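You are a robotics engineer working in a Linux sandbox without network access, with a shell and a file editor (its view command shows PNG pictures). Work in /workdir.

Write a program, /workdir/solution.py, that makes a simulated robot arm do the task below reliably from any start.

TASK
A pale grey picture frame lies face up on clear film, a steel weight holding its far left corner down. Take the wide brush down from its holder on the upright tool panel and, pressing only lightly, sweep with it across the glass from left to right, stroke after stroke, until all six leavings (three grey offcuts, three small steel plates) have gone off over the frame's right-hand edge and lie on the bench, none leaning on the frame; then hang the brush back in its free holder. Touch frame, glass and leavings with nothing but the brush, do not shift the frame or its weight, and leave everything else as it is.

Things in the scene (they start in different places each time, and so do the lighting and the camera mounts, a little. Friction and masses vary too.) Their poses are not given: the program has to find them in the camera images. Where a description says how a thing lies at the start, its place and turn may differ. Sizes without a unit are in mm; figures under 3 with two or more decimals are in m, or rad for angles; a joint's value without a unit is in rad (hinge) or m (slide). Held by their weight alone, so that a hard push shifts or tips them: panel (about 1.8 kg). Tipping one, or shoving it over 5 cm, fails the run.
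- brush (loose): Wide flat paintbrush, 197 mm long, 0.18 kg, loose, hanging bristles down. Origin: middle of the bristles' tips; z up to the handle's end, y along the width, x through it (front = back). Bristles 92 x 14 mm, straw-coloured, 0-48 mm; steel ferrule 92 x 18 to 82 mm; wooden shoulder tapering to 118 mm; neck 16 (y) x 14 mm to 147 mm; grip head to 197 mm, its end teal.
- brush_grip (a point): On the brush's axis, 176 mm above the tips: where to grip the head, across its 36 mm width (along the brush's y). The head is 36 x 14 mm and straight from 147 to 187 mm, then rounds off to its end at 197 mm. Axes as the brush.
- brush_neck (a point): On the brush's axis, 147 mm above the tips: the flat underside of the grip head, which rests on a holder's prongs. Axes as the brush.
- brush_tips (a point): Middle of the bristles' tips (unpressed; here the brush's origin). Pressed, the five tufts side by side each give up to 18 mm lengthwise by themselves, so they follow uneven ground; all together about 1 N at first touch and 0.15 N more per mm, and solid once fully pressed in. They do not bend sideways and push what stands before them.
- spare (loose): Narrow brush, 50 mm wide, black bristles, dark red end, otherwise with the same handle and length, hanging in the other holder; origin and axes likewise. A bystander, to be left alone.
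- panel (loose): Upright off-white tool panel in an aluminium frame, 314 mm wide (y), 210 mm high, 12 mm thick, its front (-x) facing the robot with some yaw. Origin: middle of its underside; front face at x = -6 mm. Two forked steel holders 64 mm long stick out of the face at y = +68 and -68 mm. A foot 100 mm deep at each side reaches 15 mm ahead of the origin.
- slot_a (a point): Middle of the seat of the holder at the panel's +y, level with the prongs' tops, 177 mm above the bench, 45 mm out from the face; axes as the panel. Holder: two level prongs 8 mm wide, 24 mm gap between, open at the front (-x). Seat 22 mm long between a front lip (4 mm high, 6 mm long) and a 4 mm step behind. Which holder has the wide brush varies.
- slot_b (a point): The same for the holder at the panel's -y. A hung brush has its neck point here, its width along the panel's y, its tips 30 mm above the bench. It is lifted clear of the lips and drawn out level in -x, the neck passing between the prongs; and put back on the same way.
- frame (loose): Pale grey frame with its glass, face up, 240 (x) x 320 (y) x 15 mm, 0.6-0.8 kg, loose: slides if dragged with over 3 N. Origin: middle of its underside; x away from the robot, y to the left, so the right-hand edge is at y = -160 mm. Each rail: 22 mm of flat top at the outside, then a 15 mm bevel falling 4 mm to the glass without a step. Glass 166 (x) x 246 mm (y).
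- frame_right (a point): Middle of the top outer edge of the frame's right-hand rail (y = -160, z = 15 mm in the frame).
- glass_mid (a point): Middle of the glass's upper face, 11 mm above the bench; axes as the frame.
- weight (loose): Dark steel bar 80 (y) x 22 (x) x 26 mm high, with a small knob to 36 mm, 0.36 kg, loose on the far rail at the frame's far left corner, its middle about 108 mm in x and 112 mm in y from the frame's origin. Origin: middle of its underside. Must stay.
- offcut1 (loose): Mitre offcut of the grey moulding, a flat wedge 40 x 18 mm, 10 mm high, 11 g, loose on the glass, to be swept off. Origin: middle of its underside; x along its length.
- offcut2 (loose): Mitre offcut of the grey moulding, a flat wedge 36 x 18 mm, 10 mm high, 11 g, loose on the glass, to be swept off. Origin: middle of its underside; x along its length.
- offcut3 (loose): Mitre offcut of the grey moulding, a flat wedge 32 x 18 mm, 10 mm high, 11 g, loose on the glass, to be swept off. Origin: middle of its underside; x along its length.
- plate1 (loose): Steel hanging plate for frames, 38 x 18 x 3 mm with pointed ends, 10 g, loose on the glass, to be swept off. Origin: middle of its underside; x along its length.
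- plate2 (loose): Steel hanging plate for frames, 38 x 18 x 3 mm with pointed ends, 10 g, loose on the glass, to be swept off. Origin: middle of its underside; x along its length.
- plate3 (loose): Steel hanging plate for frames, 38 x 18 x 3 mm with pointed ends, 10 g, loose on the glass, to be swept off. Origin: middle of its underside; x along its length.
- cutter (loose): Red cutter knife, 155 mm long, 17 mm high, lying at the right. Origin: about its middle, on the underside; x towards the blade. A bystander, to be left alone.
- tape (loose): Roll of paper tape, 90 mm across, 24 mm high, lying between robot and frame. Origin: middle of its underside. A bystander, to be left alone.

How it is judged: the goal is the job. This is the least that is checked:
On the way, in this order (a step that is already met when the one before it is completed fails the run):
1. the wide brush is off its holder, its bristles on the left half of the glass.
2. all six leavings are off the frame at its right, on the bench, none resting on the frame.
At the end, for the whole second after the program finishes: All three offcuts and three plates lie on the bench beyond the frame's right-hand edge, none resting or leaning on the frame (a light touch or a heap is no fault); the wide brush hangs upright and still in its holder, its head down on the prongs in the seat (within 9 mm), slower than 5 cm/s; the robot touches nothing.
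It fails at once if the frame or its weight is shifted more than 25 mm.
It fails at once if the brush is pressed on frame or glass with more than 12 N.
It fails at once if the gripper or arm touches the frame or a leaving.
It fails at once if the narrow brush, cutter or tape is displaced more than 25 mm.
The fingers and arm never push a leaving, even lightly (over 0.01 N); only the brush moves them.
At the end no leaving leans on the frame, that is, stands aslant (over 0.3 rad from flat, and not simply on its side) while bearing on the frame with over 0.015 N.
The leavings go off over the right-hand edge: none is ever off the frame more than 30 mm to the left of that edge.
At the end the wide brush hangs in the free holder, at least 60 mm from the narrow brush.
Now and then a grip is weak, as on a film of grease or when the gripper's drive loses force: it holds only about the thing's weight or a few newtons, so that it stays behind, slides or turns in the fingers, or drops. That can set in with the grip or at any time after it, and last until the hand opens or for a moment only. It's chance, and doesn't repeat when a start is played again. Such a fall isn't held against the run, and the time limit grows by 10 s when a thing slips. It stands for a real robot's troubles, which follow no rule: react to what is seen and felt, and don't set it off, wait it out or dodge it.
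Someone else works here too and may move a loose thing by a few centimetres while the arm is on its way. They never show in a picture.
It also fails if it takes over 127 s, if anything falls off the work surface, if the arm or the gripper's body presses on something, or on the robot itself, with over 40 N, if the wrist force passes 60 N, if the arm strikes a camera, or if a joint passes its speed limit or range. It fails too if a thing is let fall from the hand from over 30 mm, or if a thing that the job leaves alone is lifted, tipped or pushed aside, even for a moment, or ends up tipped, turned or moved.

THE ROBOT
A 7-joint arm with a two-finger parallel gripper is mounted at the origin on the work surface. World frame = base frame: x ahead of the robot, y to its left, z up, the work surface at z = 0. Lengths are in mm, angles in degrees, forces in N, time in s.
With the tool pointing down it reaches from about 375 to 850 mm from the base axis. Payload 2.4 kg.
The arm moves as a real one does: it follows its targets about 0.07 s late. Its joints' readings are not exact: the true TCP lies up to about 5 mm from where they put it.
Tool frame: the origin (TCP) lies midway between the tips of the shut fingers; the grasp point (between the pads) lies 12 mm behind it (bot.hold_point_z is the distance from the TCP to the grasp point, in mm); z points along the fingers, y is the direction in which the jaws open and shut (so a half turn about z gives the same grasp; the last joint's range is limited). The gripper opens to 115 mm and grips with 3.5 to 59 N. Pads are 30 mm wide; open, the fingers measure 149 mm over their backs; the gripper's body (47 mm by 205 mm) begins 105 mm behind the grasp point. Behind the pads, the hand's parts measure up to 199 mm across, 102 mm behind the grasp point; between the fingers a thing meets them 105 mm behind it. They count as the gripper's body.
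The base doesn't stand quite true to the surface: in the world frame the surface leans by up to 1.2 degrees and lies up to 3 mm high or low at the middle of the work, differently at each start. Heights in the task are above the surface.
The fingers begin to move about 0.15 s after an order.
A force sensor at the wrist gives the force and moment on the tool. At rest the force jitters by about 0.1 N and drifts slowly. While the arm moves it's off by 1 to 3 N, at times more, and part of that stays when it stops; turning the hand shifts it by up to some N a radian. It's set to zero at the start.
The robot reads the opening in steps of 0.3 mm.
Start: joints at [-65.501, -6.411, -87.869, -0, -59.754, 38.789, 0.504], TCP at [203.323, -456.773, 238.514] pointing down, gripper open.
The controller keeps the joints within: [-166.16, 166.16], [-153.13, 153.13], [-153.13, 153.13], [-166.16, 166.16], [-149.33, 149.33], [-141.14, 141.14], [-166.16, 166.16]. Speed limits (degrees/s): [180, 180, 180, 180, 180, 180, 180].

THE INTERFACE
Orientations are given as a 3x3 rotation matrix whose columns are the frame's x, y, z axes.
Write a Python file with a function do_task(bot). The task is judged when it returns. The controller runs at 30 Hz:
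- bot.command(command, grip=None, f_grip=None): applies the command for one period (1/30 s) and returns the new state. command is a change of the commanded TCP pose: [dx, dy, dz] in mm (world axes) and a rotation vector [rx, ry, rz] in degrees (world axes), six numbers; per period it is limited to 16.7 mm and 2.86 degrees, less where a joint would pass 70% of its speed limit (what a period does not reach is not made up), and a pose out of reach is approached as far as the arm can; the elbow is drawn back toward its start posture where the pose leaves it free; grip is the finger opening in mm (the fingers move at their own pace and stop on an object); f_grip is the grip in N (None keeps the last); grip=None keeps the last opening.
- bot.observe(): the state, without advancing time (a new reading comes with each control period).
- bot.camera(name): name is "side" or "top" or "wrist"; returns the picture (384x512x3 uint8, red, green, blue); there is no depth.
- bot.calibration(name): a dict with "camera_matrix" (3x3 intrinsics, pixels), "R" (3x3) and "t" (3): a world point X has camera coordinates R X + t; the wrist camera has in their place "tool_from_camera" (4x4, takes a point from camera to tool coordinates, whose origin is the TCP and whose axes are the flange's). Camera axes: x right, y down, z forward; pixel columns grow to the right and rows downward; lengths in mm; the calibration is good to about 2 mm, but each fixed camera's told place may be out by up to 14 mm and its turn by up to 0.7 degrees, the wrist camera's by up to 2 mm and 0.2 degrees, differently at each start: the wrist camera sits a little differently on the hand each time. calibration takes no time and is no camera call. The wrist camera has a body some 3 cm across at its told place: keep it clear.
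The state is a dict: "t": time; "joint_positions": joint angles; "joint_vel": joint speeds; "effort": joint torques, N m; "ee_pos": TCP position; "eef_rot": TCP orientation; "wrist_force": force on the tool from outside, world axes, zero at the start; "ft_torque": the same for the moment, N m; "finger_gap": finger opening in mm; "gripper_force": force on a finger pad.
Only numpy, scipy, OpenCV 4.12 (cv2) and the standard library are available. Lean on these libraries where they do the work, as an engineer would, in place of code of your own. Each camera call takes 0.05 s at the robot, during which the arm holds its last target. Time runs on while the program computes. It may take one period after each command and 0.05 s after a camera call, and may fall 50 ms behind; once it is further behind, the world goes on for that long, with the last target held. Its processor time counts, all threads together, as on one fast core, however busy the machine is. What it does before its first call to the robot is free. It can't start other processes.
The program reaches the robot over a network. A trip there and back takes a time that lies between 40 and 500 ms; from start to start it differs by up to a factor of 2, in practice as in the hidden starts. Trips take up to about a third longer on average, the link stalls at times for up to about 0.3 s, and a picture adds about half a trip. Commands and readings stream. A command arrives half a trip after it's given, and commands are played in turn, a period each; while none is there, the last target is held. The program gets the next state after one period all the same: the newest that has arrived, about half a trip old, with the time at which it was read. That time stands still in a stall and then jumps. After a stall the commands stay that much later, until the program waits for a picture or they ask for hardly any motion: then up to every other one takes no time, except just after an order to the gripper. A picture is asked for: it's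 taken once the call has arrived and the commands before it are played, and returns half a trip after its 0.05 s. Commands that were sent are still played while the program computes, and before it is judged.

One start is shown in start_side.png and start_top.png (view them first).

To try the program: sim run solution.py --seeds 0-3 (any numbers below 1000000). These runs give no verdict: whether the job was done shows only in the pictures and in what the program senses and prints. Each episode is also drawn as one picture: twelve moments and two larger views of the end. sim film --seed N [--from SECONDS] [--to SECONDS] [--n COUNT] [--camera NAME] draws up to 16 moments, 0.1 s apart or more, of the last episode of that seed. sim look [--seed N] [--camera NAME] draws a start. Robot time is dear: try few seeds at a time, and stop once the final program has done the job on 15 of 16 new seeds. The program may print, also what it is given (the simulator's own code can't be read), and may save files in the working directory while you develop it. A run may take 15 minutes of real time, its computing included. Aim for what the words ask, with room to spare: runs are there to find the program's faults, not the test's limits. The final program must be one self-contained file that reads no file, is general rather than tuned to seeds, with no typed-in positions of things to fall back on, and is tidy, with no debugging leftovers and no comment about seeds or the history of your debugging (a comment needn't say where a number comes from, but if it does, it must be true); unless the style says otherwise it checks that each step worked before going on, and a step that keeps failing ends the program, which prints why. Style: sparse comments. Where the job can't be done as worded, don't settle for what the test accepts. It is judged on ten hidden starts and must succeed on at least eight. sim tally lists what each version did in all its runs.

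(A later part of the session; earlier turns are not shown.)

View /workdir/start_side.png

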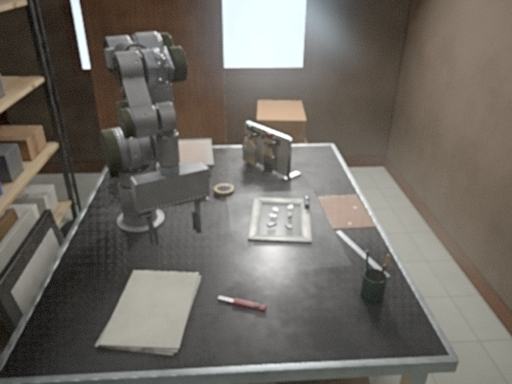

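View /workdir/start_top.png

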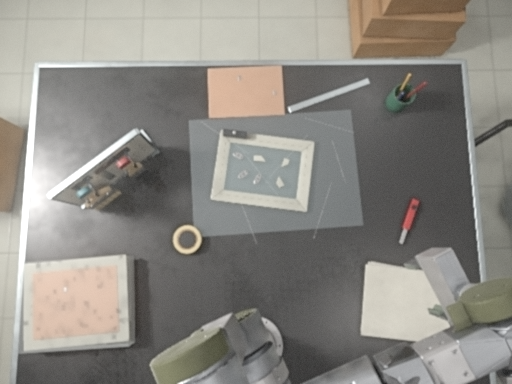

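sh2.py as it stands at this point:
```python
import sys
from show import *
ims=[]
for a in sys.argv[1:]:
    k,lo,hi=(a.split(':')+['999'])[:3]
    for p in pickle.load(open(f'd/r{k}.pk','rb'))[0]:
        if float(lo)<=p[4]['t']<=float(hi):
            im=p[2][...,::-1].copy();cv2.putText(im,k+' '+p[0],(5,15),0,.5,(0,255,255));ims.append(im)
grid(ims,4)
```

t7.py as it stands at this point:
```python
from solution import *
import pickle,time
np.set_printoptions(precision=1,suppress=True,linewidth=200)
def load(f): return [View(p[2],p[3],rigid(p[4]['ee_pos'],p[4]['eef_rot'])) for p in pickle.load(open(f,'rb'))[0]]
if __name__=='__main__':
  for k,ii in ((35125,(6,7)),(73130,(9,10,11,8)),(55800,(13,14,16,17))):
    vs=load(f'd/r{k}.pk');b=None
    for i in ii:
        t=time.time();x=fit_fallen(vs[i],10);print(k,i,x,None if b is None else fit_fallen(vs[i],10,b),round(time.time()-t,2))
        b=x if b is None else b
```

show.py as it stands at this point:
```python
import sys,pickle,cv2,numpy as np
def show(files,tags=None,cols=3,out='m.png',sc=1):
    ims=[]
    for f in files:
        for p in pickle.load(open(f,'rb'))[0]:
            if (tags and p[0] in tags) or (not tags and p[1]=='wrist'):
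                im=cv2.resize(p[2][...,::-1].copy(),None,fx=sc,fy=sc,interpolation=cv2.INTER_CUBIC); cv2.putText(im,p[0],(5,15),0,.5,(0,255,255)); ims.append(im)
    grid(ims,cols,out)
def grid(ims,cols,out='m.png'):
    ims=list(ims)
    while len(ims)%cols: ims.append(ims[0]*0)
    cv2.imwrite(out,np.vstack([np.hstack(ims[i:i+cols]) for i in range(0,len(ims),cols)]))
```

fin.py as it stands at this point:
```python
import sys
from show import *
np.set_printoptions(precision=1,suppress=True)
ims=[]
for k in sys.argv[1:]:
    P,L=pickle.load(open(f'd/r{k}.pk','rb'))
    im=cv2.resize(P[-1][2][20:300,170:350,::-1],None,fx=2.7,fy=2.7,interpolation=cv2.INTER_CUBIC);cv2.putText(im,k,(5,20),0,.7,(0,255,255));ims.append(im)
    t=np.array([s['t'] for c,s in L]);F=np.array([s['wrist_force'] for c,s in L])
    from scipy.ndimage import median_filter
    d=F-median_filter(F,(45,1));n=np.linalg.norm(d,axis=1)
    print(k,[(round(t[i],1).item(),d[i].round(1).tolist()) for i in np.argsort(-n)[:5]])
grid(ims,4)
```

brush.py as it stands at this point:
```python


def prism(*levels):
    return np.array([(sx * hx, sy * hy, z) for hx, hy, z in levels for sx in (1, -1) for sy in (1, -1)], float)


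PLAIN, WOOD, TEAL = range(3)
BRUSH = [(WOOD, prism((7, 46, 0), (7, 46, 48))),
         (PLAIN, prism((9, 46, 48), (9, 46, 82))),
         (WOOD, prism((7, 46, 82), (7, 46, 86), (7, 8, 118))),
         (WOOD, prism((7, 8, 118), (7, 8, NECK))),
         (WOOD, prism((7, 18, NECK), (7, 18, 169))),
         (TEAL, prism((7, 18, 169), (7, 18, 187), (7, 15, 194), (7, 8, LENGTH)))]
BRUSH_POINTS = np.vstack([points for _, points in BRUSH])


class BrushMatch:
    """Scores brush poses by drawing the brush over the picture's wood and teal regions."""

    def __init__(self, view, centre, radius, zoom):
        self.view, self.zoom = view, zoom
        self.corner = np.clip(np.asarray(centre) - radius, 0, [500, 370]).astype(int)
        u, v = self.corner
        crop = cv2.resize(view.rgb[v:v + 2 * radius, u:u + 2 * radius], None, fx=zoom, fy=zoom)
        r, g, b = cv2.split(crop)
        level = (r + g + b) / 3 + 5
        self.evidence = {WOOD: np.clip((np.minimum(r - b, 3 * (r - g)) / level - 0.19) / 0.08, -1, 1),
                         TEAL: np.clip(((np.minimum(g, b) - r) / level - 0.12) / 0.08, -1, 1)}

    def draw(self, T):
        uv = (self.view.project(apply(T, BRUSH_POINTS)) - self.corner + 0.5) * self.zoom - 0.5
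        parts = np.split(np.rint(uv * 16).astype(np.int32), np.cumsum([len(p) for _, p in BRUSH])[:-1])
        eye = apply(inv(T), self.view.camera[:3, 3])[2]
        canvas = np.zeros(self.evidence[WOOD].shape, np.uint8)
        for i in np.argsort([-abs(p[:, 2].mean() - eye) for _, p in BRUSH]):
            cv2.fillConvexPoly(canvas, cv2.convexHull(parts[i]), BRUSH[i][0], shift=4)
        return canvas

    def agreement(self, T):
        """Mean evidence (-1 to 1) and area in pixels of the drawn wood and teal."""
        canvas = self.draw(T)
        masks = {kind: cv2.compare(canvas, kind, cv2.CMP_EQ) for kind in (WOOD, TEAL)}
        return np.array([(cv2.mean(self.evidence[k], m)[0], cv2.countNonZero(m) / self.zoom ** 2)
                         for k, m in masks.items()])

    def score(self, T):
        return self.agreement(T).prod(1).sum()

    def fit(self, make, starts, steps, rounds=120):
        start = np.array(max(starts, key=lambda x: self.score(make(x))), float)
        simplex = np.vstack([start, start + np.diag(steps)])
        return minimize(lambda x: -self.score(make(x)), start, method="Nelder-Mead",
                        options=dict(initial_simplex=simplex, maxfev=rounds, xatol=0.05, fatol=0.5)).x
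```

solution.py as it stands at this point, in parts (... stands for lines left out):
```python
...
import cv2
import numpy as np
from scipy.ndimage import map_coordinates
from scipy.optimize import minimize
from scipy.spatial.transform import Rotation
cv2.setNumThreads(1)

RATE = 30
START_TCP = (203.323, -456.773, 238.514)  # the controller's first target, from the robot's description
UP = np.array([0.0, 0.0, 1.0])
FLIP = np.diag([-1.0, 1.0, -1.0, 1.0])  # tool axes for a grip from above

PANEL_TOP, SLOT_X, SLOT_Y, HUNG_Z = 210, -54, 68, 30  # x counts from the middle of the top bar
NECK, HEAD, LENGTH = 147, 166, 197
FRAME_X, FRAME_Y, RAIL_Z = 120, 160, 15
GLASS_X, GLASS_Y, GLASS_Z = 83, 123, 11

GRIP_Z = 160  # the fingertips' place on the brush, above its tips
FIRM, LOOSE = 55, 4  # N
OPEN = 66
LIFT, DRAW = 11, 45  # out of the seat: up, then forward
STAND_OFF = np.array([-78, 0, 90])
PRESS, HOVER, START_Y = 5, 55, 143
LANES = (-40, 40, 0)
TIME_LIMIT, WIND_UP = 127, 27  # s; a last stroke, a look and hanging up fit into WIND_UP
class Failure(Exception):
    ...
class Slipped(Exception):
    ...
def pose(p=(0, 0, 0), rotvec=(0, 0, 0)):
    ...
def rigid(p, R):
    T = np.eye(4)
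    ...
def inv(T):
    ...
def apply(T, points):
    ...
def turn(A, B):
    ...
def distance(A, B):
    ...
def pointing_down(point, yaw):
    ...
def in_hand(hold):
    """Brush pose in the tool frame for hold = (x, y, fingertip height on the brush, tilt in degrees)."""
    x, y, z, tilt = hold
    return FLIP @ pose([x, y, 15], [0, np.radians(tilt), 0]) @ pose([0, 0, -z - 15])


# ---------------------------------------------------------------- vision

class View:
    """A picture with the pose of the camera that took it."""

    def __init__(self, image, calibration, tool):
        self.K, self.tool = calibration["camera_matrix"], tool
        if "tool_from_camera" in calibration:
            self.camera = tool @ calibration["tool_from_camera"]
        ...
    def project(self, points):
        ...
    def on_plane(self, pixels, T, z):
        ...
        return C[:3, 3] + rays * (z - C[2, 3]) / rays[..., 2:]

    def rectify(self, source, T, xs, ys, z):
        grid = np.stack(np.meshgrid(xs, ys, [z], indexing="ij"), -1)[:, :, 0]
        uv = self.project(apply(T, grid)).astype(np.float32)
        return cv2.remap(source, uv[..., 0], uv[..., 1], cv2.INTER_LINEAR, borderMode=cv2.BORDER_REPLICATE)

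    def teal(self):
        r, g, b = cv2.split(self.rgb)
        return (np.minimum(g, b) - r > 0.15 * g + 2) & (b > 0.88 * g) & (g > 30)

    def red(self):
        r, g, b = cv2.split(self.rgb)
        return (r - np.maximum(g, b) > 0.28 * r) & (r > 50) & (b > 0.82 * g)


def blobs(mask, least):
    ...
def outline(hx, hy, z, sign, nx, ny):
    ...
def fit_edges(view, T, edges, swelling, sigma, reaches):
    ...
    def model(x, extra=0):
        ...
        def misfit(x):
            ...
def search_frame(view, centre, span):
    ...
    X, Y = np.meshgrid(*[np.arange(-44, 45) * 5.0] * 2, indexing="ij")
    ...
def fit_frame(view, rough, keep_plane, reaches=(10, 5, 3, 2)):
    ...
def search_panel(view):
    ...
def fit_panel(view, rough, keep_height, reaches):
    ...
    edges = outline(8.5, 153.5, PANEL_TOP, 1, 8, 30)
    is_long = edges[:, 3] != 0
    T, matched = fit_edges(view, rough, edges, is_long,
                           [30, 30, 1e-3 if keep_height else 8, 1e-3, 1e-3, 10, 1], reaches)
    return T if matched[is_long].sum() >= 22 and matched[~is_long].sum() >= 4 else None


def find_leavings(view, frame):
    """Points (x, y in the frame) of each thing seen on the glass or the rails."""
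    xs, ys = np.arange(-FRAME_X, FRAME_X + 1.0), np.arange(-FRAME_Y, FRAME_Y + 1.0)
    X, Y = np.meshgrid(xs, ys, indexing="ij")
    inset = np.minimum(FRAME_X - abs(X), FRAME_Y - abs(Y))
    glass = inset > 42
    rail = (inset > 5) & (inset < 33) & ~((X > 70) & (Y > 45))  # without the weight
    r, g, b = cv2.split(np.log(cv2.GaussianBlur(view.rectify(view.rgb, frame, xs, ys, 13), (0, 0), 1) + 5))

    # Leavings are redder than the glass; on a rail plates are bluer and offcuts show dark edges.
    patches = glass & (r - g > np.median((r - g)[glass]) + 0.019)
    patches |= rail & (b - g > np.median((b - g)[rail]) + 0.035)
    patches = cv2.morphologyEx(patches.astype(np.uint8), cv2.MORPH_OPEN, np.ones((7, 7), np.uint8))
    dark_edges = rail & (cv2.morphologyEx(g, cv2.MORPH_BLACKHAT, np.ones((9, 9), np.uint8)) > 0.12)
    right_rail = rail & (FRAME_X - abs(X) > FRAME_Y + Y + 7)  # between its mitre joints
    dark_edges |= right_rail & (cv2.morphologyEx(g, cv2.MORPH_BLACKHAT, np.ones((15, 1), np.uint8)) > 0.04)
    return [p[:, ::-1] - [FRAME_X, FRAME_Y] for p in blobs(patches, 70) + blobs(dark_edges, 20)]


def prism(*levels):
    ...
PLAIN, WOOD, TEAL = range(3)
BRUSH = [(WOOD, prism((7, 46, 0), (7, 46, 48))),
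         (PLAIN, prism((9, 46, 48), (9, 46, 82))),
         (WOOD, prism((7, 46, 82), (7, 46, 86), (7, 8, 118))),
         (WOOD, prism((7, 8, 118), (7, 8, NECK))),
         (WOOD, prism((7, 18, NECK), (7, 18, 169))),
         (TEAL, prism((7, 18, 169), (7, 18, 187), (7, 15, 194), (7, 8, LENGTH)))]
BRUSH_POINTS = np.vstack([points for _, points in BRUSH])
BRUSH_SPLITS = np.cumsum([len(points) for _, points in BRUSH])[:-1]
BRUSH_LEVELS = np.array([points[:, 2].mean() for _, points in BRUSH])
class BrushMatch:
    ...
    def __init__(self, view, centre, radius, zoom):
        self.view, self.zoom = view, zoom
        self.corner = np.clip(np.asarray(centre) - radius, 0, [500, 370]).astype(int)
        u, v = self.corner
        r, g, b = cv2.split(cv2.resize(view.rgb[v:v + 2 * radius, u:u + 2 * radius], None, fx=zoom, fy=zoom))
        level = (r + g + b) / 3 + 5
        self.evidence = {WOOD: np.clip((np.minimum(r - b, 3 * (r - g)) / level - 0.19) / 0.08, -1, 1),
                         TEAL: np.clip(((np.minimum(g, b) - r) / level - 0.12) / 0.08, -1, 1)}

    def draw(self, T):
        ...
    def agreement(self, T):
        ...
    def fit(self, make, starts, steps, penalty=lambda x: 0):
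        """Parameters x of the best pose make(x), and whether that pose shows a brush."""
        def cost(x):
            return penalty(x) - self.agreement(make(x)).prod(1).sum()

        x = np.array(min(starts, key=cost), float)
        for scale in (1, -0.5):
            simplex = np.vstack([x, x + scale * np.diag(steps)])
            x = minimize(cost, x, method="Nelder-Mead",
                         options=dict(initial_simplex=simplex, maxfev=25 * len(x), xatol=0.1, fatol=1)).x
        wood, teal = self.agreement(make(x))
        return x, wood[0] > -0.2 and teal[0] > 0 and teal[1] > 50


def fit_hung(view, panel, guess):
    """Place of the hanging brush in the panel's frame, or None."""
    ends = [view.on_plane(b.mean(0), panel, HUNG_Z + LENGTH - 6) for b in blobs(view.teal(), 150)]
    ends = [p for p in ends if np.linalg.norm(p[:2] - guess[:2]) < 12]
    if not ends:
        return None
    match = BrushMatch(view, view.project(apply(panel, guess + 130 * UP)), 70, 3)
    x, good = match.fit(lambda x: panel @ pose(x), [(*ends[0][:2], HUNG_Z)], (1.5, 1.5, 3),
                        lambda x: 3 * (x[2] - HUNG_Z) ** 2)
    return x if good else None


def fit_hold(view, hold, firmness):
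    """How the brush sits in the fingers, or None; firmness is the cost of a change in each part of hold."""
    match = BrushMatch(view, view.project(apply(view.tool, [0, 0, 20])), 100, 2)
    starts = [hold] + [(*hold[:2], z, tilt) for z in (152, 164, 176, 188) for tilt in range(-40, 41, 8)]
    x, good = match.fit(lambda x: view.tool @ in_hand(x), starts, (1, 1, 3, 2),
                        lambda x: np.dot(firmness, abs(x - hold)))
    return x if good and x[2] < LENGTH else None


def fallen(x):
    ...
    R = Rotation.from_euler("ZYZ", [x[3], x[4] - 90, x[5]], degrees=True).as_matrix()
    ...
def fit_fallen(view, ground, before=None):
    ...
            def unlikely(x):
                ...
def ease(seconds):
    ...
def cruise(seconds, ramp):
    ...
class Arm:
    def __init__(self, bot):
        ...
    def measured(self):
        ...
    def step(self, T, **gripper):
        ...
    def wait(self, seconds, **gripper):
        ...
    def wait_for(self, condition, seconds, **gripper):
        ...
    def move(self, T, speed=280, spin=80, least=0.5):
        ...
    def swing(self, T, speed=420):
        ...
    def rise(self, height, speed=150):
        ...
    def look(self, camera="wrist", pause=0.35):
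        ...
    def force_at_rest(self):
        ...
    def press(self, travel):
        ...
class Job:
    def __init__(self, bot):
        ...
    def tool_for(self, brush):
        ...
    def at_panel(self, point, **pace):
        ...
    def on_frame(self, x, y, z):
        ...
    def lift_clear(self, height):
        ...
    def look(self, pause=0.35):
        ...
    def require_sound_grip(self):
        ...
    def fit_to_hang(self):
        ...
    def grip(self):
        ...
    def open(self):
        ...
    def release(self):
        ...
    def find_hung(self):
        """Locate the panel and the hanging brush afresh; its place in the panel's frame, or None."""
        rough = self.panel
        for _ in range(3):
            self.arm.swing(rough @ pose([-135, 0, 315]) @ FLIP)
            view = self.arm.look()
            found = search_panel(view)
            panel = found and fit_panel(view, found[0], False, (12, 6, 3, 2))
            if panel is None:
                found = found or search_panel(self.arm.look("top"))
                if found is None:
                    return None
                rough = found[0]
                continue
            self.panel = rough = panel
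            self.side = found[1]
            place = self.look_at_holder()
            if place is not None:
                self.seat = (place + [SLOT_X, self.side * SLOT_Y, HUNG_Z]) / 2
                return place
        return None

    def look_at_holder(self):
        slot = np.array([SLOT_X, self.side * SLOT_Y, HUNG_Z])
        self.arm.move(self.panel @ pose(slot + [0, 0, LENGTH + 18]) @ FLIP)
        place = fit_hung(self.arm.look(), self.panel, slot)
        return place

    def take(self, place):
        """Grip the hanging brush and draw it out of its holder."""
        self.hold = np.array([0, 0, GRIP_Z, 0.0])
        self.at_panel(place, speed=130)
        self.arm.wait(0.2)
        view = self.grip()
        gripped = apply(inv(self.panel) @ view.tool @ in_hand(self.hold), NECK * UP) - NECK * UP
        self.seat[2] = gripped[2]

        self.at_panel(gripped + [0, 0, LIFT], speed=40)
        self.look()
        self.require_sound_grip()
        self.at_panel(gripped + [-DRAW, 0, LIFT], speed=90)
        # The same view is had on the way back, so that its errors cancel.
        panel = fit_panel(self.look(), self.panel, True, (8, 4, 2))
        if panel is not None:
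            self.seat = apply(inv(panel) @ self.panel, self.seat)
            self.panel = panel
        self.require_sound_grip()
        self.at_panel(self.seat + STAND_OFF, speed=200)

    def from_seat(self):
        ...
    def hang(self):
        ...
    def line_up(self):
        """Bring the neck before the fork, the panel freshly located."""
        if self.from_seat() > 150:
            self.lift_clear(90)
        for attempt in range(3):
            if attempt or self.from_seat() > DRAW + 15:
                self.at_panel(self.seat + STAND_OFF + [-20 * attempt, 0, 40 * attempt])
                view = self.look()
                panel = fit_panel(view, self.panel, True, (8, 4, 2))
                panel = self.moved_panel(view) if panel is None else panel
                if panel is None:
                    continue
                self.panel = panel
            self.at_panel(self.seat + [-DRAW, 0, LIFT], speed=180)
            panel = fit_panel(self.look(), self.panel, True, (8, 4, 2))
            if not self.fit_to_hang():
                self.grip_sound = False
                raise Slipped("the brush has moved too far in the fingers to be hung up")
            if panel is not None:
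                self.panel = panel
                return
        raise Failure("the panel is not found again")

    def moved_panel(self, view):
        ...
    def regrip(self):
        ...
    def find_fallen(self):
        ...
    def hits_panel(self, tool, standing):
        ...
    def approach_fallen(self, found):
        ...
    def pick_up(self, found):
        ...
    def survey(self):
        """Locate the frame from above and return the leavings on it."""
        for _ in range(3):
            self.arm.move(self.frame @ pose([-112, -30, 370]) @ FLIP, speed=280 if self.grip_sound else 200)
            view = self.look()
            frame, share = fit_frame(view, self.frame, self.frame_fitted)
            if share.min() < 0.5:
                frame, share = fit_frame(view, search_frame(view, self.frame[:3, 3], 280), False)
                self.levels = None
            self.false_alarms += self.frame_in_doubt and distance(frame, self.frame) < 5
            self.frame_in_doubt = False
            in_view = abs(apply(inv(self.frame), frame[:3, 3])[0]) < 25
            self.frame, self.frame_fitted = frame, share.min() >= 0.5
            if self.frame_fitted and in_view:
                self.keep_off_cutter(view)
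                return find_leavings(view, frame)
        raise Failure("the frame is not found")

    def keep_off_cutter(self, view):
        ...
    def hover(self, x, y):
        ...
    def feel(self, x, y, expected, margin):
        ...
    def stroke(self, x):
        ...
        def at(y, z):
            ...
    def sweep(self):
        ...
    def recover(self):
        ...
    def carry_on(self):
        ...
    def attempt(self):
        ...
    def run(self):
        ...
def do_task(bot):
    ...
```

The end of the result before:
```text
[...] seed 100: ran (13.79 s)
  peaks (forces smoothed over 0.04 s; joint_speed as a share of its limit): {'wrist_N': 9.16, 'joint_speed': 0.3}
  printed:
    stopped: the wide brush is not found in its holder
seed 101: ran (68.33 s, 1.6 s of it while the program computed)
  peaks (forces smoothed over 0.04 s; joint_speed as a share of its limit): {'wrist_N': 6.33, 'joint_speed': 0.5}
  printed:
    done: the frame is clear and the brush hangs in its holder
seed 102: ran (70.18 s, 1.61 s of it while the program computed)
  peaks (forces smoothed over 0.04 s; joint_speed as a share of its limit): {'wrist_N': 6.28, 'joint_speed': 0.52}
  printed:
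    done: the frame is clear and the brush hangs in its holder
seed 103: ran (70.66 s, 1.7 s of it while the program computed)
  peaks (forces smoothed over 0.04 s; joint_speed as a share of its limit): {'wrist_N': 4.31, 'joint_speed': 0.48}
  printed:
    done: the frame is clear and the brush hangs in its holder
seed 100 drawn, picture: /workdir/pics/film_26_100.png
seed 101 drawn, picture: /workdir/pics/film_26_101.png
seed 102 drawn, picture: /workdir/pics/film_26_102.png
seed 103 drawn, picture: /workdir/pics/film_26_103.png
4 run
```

```bash
cd /workdir; cat solution_log.py rec.py > dev.py; sim run dev.py --seeds 100 | tee o.txt; python3 sh2.py $(grep saved o.txt | awk '{print $2}'):0
```

View /workdir/m.png

```text
seed 100: ran (13.79 s)
  peaks (forces smoothed over 0.04 s; joint_speed as a share of its limit): {'wrist_N': 9.16, 'joint_speed': 0.3}
  printed:
    4.2 panel [535.36 316.88  -3.  ] ypr [31.58  0.   -0.  ]
    6.0 hung None
    7.7 panel [535.29 313.62   2.49] ypr [31.46  0.   -0.  ]
    9.2 hung None
    10.7 panel [534.56 316.2   -4.51] ypr [31.55  0.    0.  ]
    12.3 hung None
    stopped: the wide brush is not found in its holder
    END 12.35
    saved 60006
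seed 100 drawn, picture: /workdir/pics/film_27_100.png
1 run
```

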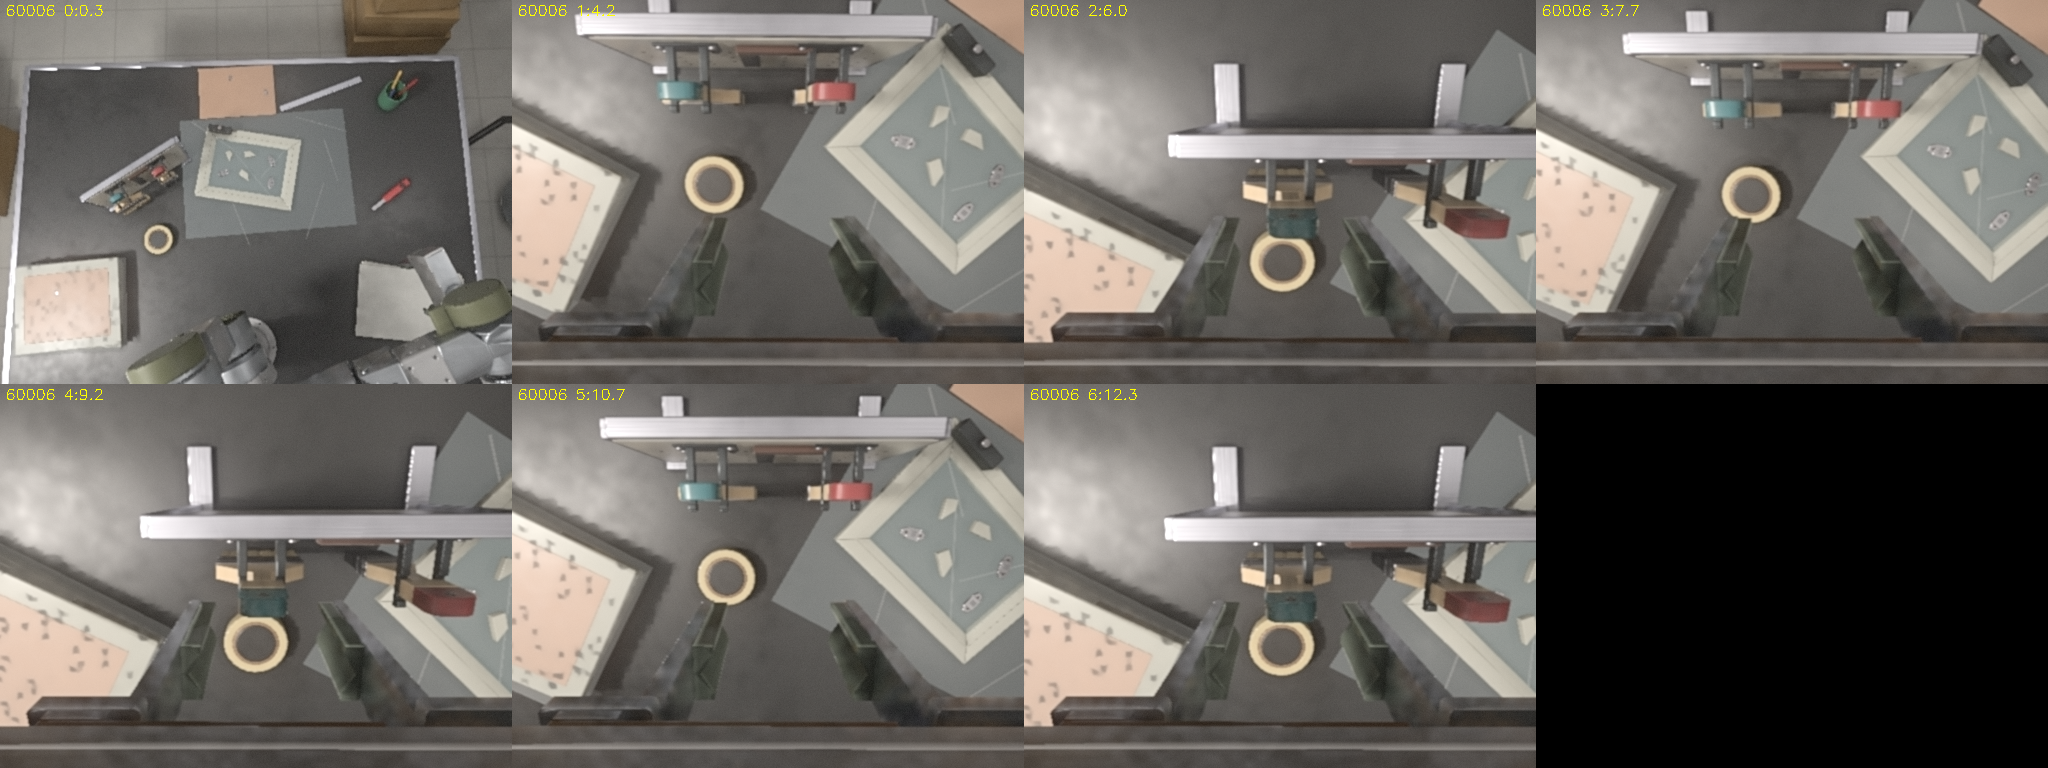

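```bash
cd /workdir; cat > t12.py <<'E'
from t7 import *
from show import grid
vs=load('d/r60006.pk')
v=vs[2]
for r in range(205,242,4): print(r,v.rgb[r,250:290:8].round().astype(int).tolist())
print('bench',v.rgb[60,300],v.rgb[200,230],'film',v.rgb[225,365],'prong',v.rgb[180,248],'glass',v.rgb[200,500],'finger',v.rgb[260,200],v.rgb[260,345])
ims=[]
for i in (1,3,5):
    v=vs[i];P=fit_panel(v,search_panel(v)[0],False,(12,6,3,2))
    for s in (1,-1):
        c=v.project(apply(P,[0,s*153.5,210]));x0,y0=int(c[0])-24,max(0,int(c[1])-24)
        im=cv2.resize(v.rgb[y0:y0+48,x0:x0+48,::-1].astype('u1'),None,fx=7,fy=7,interpolation=cv2.INTER_CUBIC)
        cv2.circle(im,tuple(((c-[x0,y0]+.5)*7).astype(int).tolist()),3,(0,0,255),-1);ims.append(im)
for k in (35125,19740,55800,73130,22254,34638):
    v=load(f'd/r{k}.pk')[1];P=fit_panel(v,search_panel(v)[0],False,(12,6,3,2))
    for s in (1,-1):
        c=v.project(apply(P,[0,s*153.5,210]));x0,y0=int(c[0])-24,max(0,int(c[1])-24)
        im=cv2.resize(v.rgb[y0:y0+48,x0:x0+48,::-1].astype('u1'),None,fx=7,fy=7,interpolation=cv2.INTER_CUBIC)
        cv2.circle(im,tuple(((c-[x0,y0]+.5)*7).astype(int).tolist()),3,(0,0,255),-1);ims.append(im)
grid(ims,6)
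E
python3 t12.py
```

View /workdir/m.png

```text
205 [[116, 104, 89], [120, 107, 91], [109, 98, 82], [112, 101, 86], [102, 92, 78]]
209 [[84, 83, 76], [89, 87, 78], [79, 77, 68], [81, 80, 71], [71, 71, 65]]
213 [[75, 81, 77], [77, 81, 76], [76, 76, 71], [75, 78, 73], [64, 71, 69]]
217 [[77, 85, 81], [79, 85, 81], [68, 72, 67], [71, 76, 72], [66, 75, 73]]
221 [[82, 91, 87], [75, 87, 84], [71, 84, 81], [74, 86, 83], [67, 82, 79]]
225 [[85, 94, 90], [82, 95, 92], [70, 86, 83], [72, 87, 84], [71, 86, 83]]
229 [[72, 83, 79], [84, 96, 92], [69, 84, 81], [74, 88, 85], [73, 87, 84]]
233 [[69, 78, 73], [84, 94, 90], [71, 85, 82], [74, 87, 84], [78, 91, 89]]
237 [[146, 138, 116], [101, 100, 85], [88, 90, 76], [87, 90, 77], [75, 83, 77]]
241 [[217, 196, 162], [189, 169, 141], [208, 189, 158], [226, 209, 174], [116, 105, 84]]
bench [88.5 85.8 82.8] [184.6 166.4 143.7] film [133.7 134.6 131.6] prong [100.6  98.4  95.4] glass [143.4 146.6 140.6] finger [85.3 86.2 77.4] [106.8 109.8  98.5]
```

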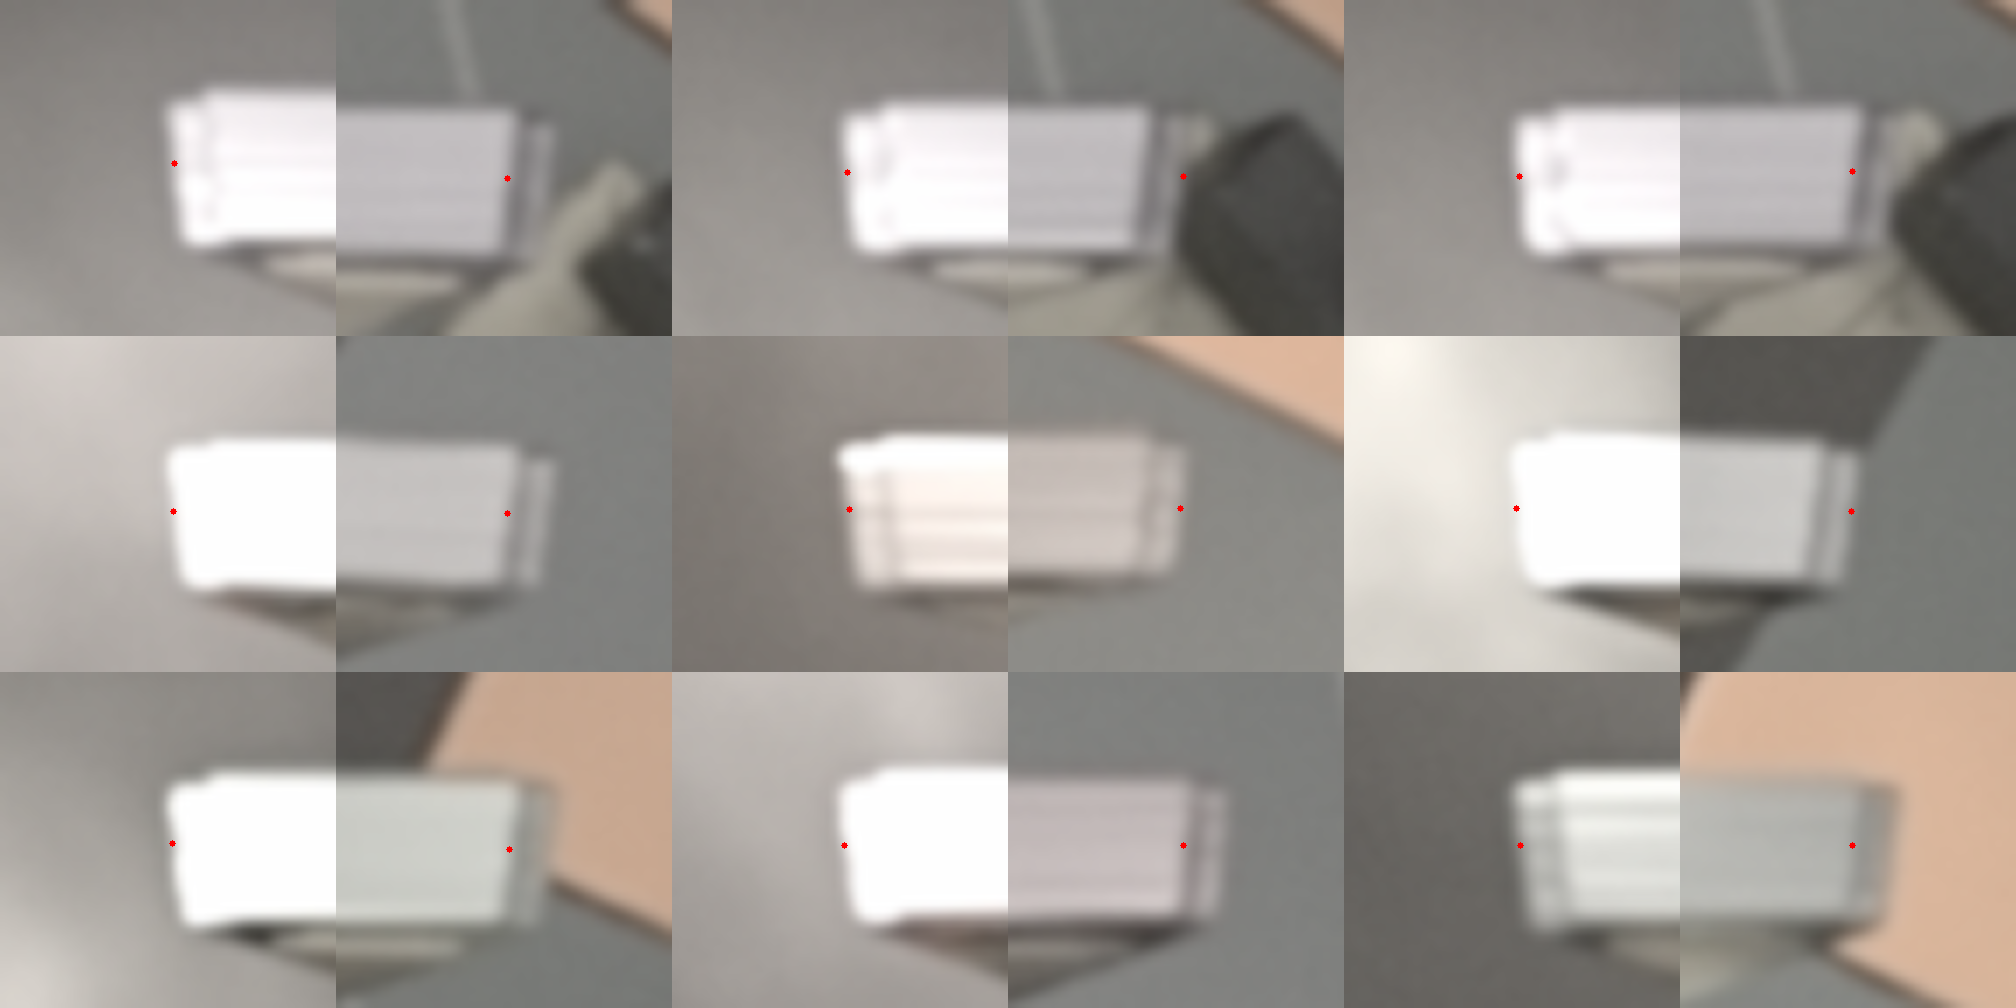

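```bash
cd /workdir; cp solution.py old.py; cp solution_log.py solution.py; cat ed.py - > p7.py <<'E'
between('    def teal(self):','    def red(self):','''    def teal(self):
        return tealness(self.rgb) > 0.035

''')
rep('''class View:''','''def tealness(rgb):
    """Positive on the brush's teal end, whose colour fades in shadow."""
    r, g, b = cv2.split(rgb)
    level = (r + g + b) / 3 + 5
    return (np.minimum(g, b + 3) - r) / level - np.clip(0.07 + (level - 85) * 0.0013, 0.07, 0.14)


class View:''')
rep('''        r, g, b = cv2.split(cv2.resize(view.rgb[v:v + 2 * radius, u:u + 2 * radius], None, fx=zoom, fy=zoom))
''','''        crop = cv2.resize(view.rgb[v:v + 2 * radius, u:u + 2 * radius], None, fx=zoom, fy=zoom)
        r, g, b = cv2.split(crop)
''')
rep("np.clip(((np.minimum(g, b) - r) / level - 0.12) / 0.08, -1, 1)","np.clip(tealness(crop) / 0.07, -1, 1)")
rep("teal[0] > 0 and","teal[0] > -0.25 and")
between('''    ends = [view.on_plane(b.mean(0), panel, HUNG_Z + LENGTH - 6)''','''def fit_hold(''','''    match = BrushMatch(view, view.project(apply(panel, guess + 130 * UP)), 70, 3)
    starts = [guess + [dx, dy, 0] for dx in (-6, 0, 6) for dy in (-6, 0, 6)]
    x, good = match.fit(lambda x: panel @ pose(x), starts, (1.5, 1.5, 3), lambda x: 2 * (x[2] - HUNG_Z) ** 2)
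    return x if good and np.all(abs(x - guess) < 12) else None


''')
rep('''def find_leavings(''','''def find_fork(view, panel, y):
    """Sideways place of the empty fork near y in the panel's frame, from its prongs' four edges."""
    shifts, across = np.arange(-9, 9.1, 0.25), np.arange(-32, 32.1, 0.25)
    flat = np.log(view.rectify(view.grey, panel, np.arange(-66, -20, 0.5), y + across, HUNG_Z + NECK) + 5)
    edges = np.sqrt(abs(np.gradient(cv2.blur(flat, (5, 15)), axis=1))).mean(0)
    score = sum(np.interp(shifts + offset, across, edges) for offset in (-20, -12, 12, 20))
    return y + shifts[score.argmax()]


def find_leavings(''')
open('solution.py','w').write(s)
E
python3 p7.py; cat > t13.py <<'E'
from t7 import *
import old
from show import grid
ims=[]
for k in (60006,35125,19740,55800,73130,22254,34638,35372,54995):
    vs=load(f'd/r{k}.pk');print(k,[search_panel(vs[i])[0][:2,3] for i in (0,1)],old.search_panel(vs[0])[0][:2,3],[len(b) for b in blobs(vs[0].teal(),12)])
    r,side=search_panel(vs[1]);P=fit_panel(vs[1],r,False,(12,6,3,2));slot=np.array([SLOT_X,side*68,30.])
    o=[];hs=[];ho=[];h0=None
    for v in vs[2:]:
        t=apply(inv(P),v.tool[:3,3])
        if v.K[0,0]>350:continue
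        if abs(t[0]+54)<6 and abs(t[2]-245)<8 and abs(abs(t[1])-68)<8: print('  hung',fit_hung(v,P,slot),old.fit_hung(v,P,slot));continue
        if -140<t[0]<-90 and abs(abs(t[1])-68)<5 and 190<t[2]<300:
            y=find_fork(v,P,side*68);o.append(float(y))
            if t[2]<230 and len(o)==1:
                im=v.rectify(v.rgb,P,np.arange(0,-85,-.25),y+np.arange(32,-32,-.25),177)[...,::-1].astype('u1').copy()
                for e in(-20,-12,12,20):im[-40:,128+e*4]=(0,0,255)
                ims.append(im)
        if k!=60006:
            if h0 is None:h0=fit_hold(v,np.array([0,0,160,0.]),(0,0,200,20));h1=old.fit_hold(v,np.array([0,0,160,0.]),(0,0,200,20))
            else:
                a=fit_hold(v,h0,(40,40,0,0));b=old.fit_hold(v,h1,(40,40,0,0));hs.append(np.nan if a is None else a[2]);ho.append(np.nan if b is None else b[2])
    print('  fork',o);print('  new',np.array(hs));print('  old',np.array(ho))
grid(ims,4)
E
python3 t13.py
```

View /workdir/m.png

```text
60006 [array([533.1, 292.9]), array([537.4, 311.9])] [533.1 292.9] [241, 60]
  hung [-59.5  65.9  27.8] None
  hung [-60.1  65.8  27.4] None
  hung [-60.1  65.6  27.1] None
  fork []
  new []
  old []
35125 [array([480.3, 326.3]), array([478.3, 330.5])] [480.3 326.3] [434, 54]
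  hung [-54.9 -70.2  34.1] [-55.9 -70.6  31.1]
  hung [-54.3 -67.6  32.8] [-54.3 -67.6  31.9]
  fork [-70.5, -70.5, -70.25]
  new [160.  160.  160.1 159.8 159.2 159.6 157.4 157.5 161.9 161.7 162.2 161.8 161.4 162.  161.6 162.  162.2   nan]
  old [160.4 160.7 160.6 161.1 159.9 160.1 159.6 158.9 162.3 163.1 162.3 162.5 162.1 162.6 162.3 162.3 162.5   nan]
19740 [array([606. , 231.3]), array([590.4, 227.9])] [606.  231.3] [291, 63]
  hung [-58.6  68.7  28.3] [-58.8  68.7  27.3]
  fork [67.75, 67.75]
  new [160.6 161.4 159.9 159.1 160.1 160.4 160.2 160.4   nan   nan   nan]
  old [161.6 160.5 160.1 160.4 160.5 160.2 161.4 160.4   nan   nan   nan]
55800 [array([530.7, 418.7]), array([522.8, 421.8])] [530.7 418.7] [324, 42]
  hung [-54.5 -69.2  30.1] [-54.7 -68.9  29. ]
  hung [-53.9 -68.1  30.2] [-53.6 -67.8  28.7]
  fork [-68.75, -68.75, -68.75]
  new [160.6 159.9 160.9   nan   nan 154.9 158.8 155.  168.6 168.3 168.1 167.  168.7 168.9 168.2 165.8 168.7 166.8   nan]
  old [160.6 160.8 161.7   nan   nan 164.3 155.3 159.9 168.3 169.1 167.1 168.2 167.5 168.3 169.1 168.1 167.4 167.8   nan]
73130 [array([616.8, 324.2]), array([612.1, 334. ])] [616.8 324.2] [292, 77]
  hung [-59.7  65.6  30.5] [-59.6  65.5  29.6]
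  hung [-57.9  66.5  29.2] [-58.1  66.5  28.1]
  fork [65.5, 65.0, 63.5]
  new [160.  159.7 160.  157.3   nan   nan   nan 159.3 157.8 156.4 157.8 157.9 157.7 157.7 159.3 158.4 158.1   nan]
  old [160.2 160.  160.4 158.8   nan   nan   nan 159.4 159.4 157.1 157.6 158.1 158.  158.6 159.5 158.6 158.6   nan]
22254 [array([494.6, 336.8]), array([495.8, 340.5])] [494.6 336.8] [215, 47]
  hung [-59.9  65.4  29.5] [-59.5  65.6  29.6]
  hung [-56.4  67.   32.1] [-56.2  67.3  30.9]
  hung [-58.3  66.   29.2] [-57.9  66.2  29.4]
  fork [65.75, 65.5, 65.5, 65.25]
  new [161.7 164.2 165.1 164.7 165.4 161.1 161.1 161.  162.1 159.8 161.1 160.7 160.6 161.2 160.5 160.5 160.9]
  old [161.8 164.8 166.7 165.1 165.7 161.9 162.1 161.2 162.2 160.7 161.  161.  160.6 161.2 161.8 160.6 161.7]
34638 [array([624.1, 301.2]), array([624.1, 307. ])] [624.1 301.2] [338, 78]
  hung [-59.1  65.4  35.2] [-59.5  65.2  33. ]
  hung [-56.2  66.9  36.1] [-57.   66.3  33.3]
  fork [64.0, 63.75]
  new [159.6 159.6 161.5 161.  161.8 161.3 161.5 160.8 160.2 159.8 159.3]
  old [159.9 159.9 161.9 161.4 161.6 161.  161.2 161.5 161.  159.8 159.9]
35372 [array([653.7, 263. ]), array([649.7, 272.4])] [653.7 263. ] [295, 64, 18]
  hung [-55.3 -70.   34.2] [-56.1 -69.8  31.8]
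  hung [-53.8 -68.4  32.2] [-54.  -68.2  31.6]
  fork [-70.5, -70.25]
  new [162.1 162.  160.6 160.  161.  160.4 160.8 160.3 161.1 161.9 161.9]
  old [162.1 162.9 161.4 160.6 161.2 160.8 160.4 161.6 161.8 162.4 162.5]
54995 [array([520.7, 338.1]), array([524.1, 339. ])] [520.7 338.1] [378, 62]
  hung [-57.5 -70.9  29.7] [-57.6 -70.5  28.7]
  hung [-55.6 -68.9  28.1] [-55.4 -68.5  27.9]
  fork [-70.25, -69.5]
  new [160.2 160.  159.  159.1 160.1 159.9 159.6 158.6 159.4 159.7 159.5]
  old [160.6 160.5 160.5 159.9 160.  160.4 159.8 159.5 160.4 159.9 160.2]
```

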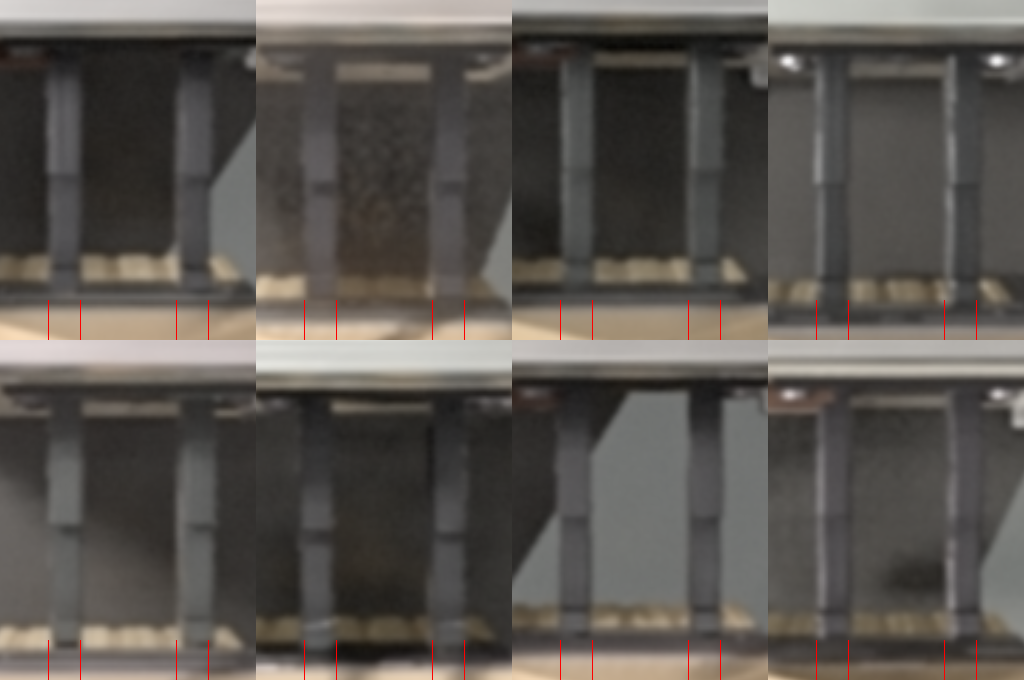

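```bash
cd /workdir; cat ed.py - > p8.py <<'E'
rep("        return tealness(self.rgb) > 0.035","        return (tealness(self.rgb) > 0.035) & (self.rgb[..., 2] > 0.9 * self.rgb[..., 1])")
rep("210, -54, 68, 30","210, -57, 68, 30")
rep("self.seat = (place + [SLOT_X, self.side * SLOT_Y, HUNG_Z]) / 2","self.seat = place.copy()")
rep('''            panel = fit_panel(self.look(), self.panel, True, (8, 4, 2))
            log('in',''','''            view = self.look()
            panel = fit_panel(view, self.panel, True, (8, 4, 2))
            log('in',''')
rep('''                self.panel = panel
                return
''','''                self.panel = panel
                log('fork', self, self.seat[1], find_fork(view, panel, self.seat[1]))
                self.seat[1] = find_fork(view, panel, self.seat[1])
                return
''')
rep('''        slot = np.array([SLOT_X, self.side * SLOT_Y, HUNG_Z])
''','''        slot = np.array([SLOT_X, self.side * SLOT_Y, HUNG_Z], float)
''')
rep("np.arange(-9, 9.1, 0.25)","np.arange(-7, 7.1, 0.25)")
open('solution_log.py','w').write(s)
s=''.join(l for l in s.splitlines(True) if not l.strip().startswith('log('))
open('solution.py','w').write(s)
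E
python3 p8.py; python3 t13.py | grep -A0 array; cat solution_log.py rec.py > dev.py; sim run dev.py --seeds 100 | tee o.txt; python3 fin.py 60006
```

View /workdir/m.png

```text
60006 [array([535.6, 294.5]), array([540. , 313.4])] [533.1 292.9] [60, 25]
--
35125 [array([482.7, 328.2]), array([480.7, 332.3])] [480.3 326.3] [54, 53, 16, 15]
--
19740 [array([608.7, 232.6]), array([593.1, 229.2])] [606.  231.3] [63, 30]
--
55800 [array([533.4, 420.2]), array([525.4, 423.3])] [530.7 418.7] [42, 27]
--
73130 [array([619.5, 325.4]), array([614.9, 335.1])] [616.8 324.2] [77, 17]
--
22254 [array([497.2, 338.3]), array([498.4, 342. ])] [494.6 336.8] [47, 43]
--
34638 [array([626.9, 302.5]), array([626.9, 308.2])] [624.1 301.2] [78, 30]
--
35372 [array([656.1, 264.8]), array([652.2, 274.1])] [653.7 263. ] [64, 32]
--
54995 [array([523.3, 339.6]), array([526.7, 340.4])] [520.7 338.1] [62, 34]
seed 100: ran (73.93 s, 1.75 s of it while the program computed)
  peaks (forces smoothed over 0.04 s; joint_speed as a share of its limit): {'wrist_N': 10.63, 'joint_speed': 0.68}
  printed:
    4.3 panel [535.28 316.88  -2.99] ypr [31.58  0.   -0.  ]
    6.0 hung [-59.66  65.14  27.55]
    8.4 gripped [ -1.13  -0.46 160.     0.3 ] 35.73 55.0
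    9.9 hold [ -1.13  -0.45 160.15   0.35] 55.0
    11.7 hold [ -1.12  -0.73 160.11   0.18] 55.0
    11.7 out [-0.93  0.47 -0.  ] ypr [-0.11  0.   -0.  ] [-59.66  65.14  27.02]
    15.4 hold [ -1.15  -0.5  158.31  -0.1 ] 55.0
    15.4 frame [571.29 -14.83  -0.28] ypr [-11.27   0.3   -0.06] [0.92 1.  ]
    15.4 leavings [array([-27.,  10.]), array([-32.,  78.]), array([ 35., -73.]), array([45.,  6.]), array([-40., -82.]), array([33., 71.])] -188
    18.0 hold [ -1.06  -0.48 158.82  -0.22] 55.0
    18.0 hover [ 5.17 -2.11  0.  ] ypr [ 0.04 -0.   -0.  ] [0.71 0.31]
    21.8 feel -6.28
    24.6 hold [ -1.1   -0.48 159.79  -0.09] 55.0
    24.6 hover [ 0.39 -2.05  0.  ] ypr [-0.03 -0.    0.  ] [0.3  0.31]
    28.1 feel -6.6
    35.5 hold [ -1.02  -0.49 159.05  -0.48] 55.0
    35.5 hover [ 0.19 -1.45  0.  ] ypr [-0.01  0.    0.  ] [0.49 0.33]
    38.9 feel -6.4
    46.2 hold [ -1.14  -0.46 158.71  -1.57] 55.0
    46.2 hover [ 0.45 -1.9   0.  ] ypr [-0.09 -0.    0.  ] [0.32 0.25]
    49.4 feel -6.58
    57.1 hold [ -1.12  -0.5  157.53  -1.37] 55.0
    57.1 frame [570.   -14.48  -0.28] ypr [-11.25   0.3   -0.06] [0.93 1.  ]
    57.1 leavings [] -188
    60.0 hold [ -1.18  -0.46 158.7   -1.65] 55.0
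    60.0 back [-0.1  -0.25 -0.  ] ypr [-0.01  0.    0.  ]
    61.8 hold [ -1.13  -0.55 158.51  -1.52] 55.0
    61.8 in [-1.51  0.41  0.  ] ypr [-0.01  0.   -0.  ]
    61.8 fork 64.55 65.55
    63.5 push 0.19
    64.8 hold [ -1.11  -0.46 159.54  -1.11] 55.0
    68.3 hung [-57.96  64.2   27.38]
    done: the frame is clear and the brush hangs in its holder
    END 68.4083
    saved 60006
seed 100 drawn, picture: /workdir/pics/film_28_100.png
1 run
60006 [(2.4, [2.1, 10.4, 0.4]), (2.4, [1.9, 8.9, 1.2]), (70.4, [-0.1, 9.1, 0.0]), (70.3, [-0.2, -7.5, -1.4]), (14.4, [-0.7, 7.1, -0.5])]
```

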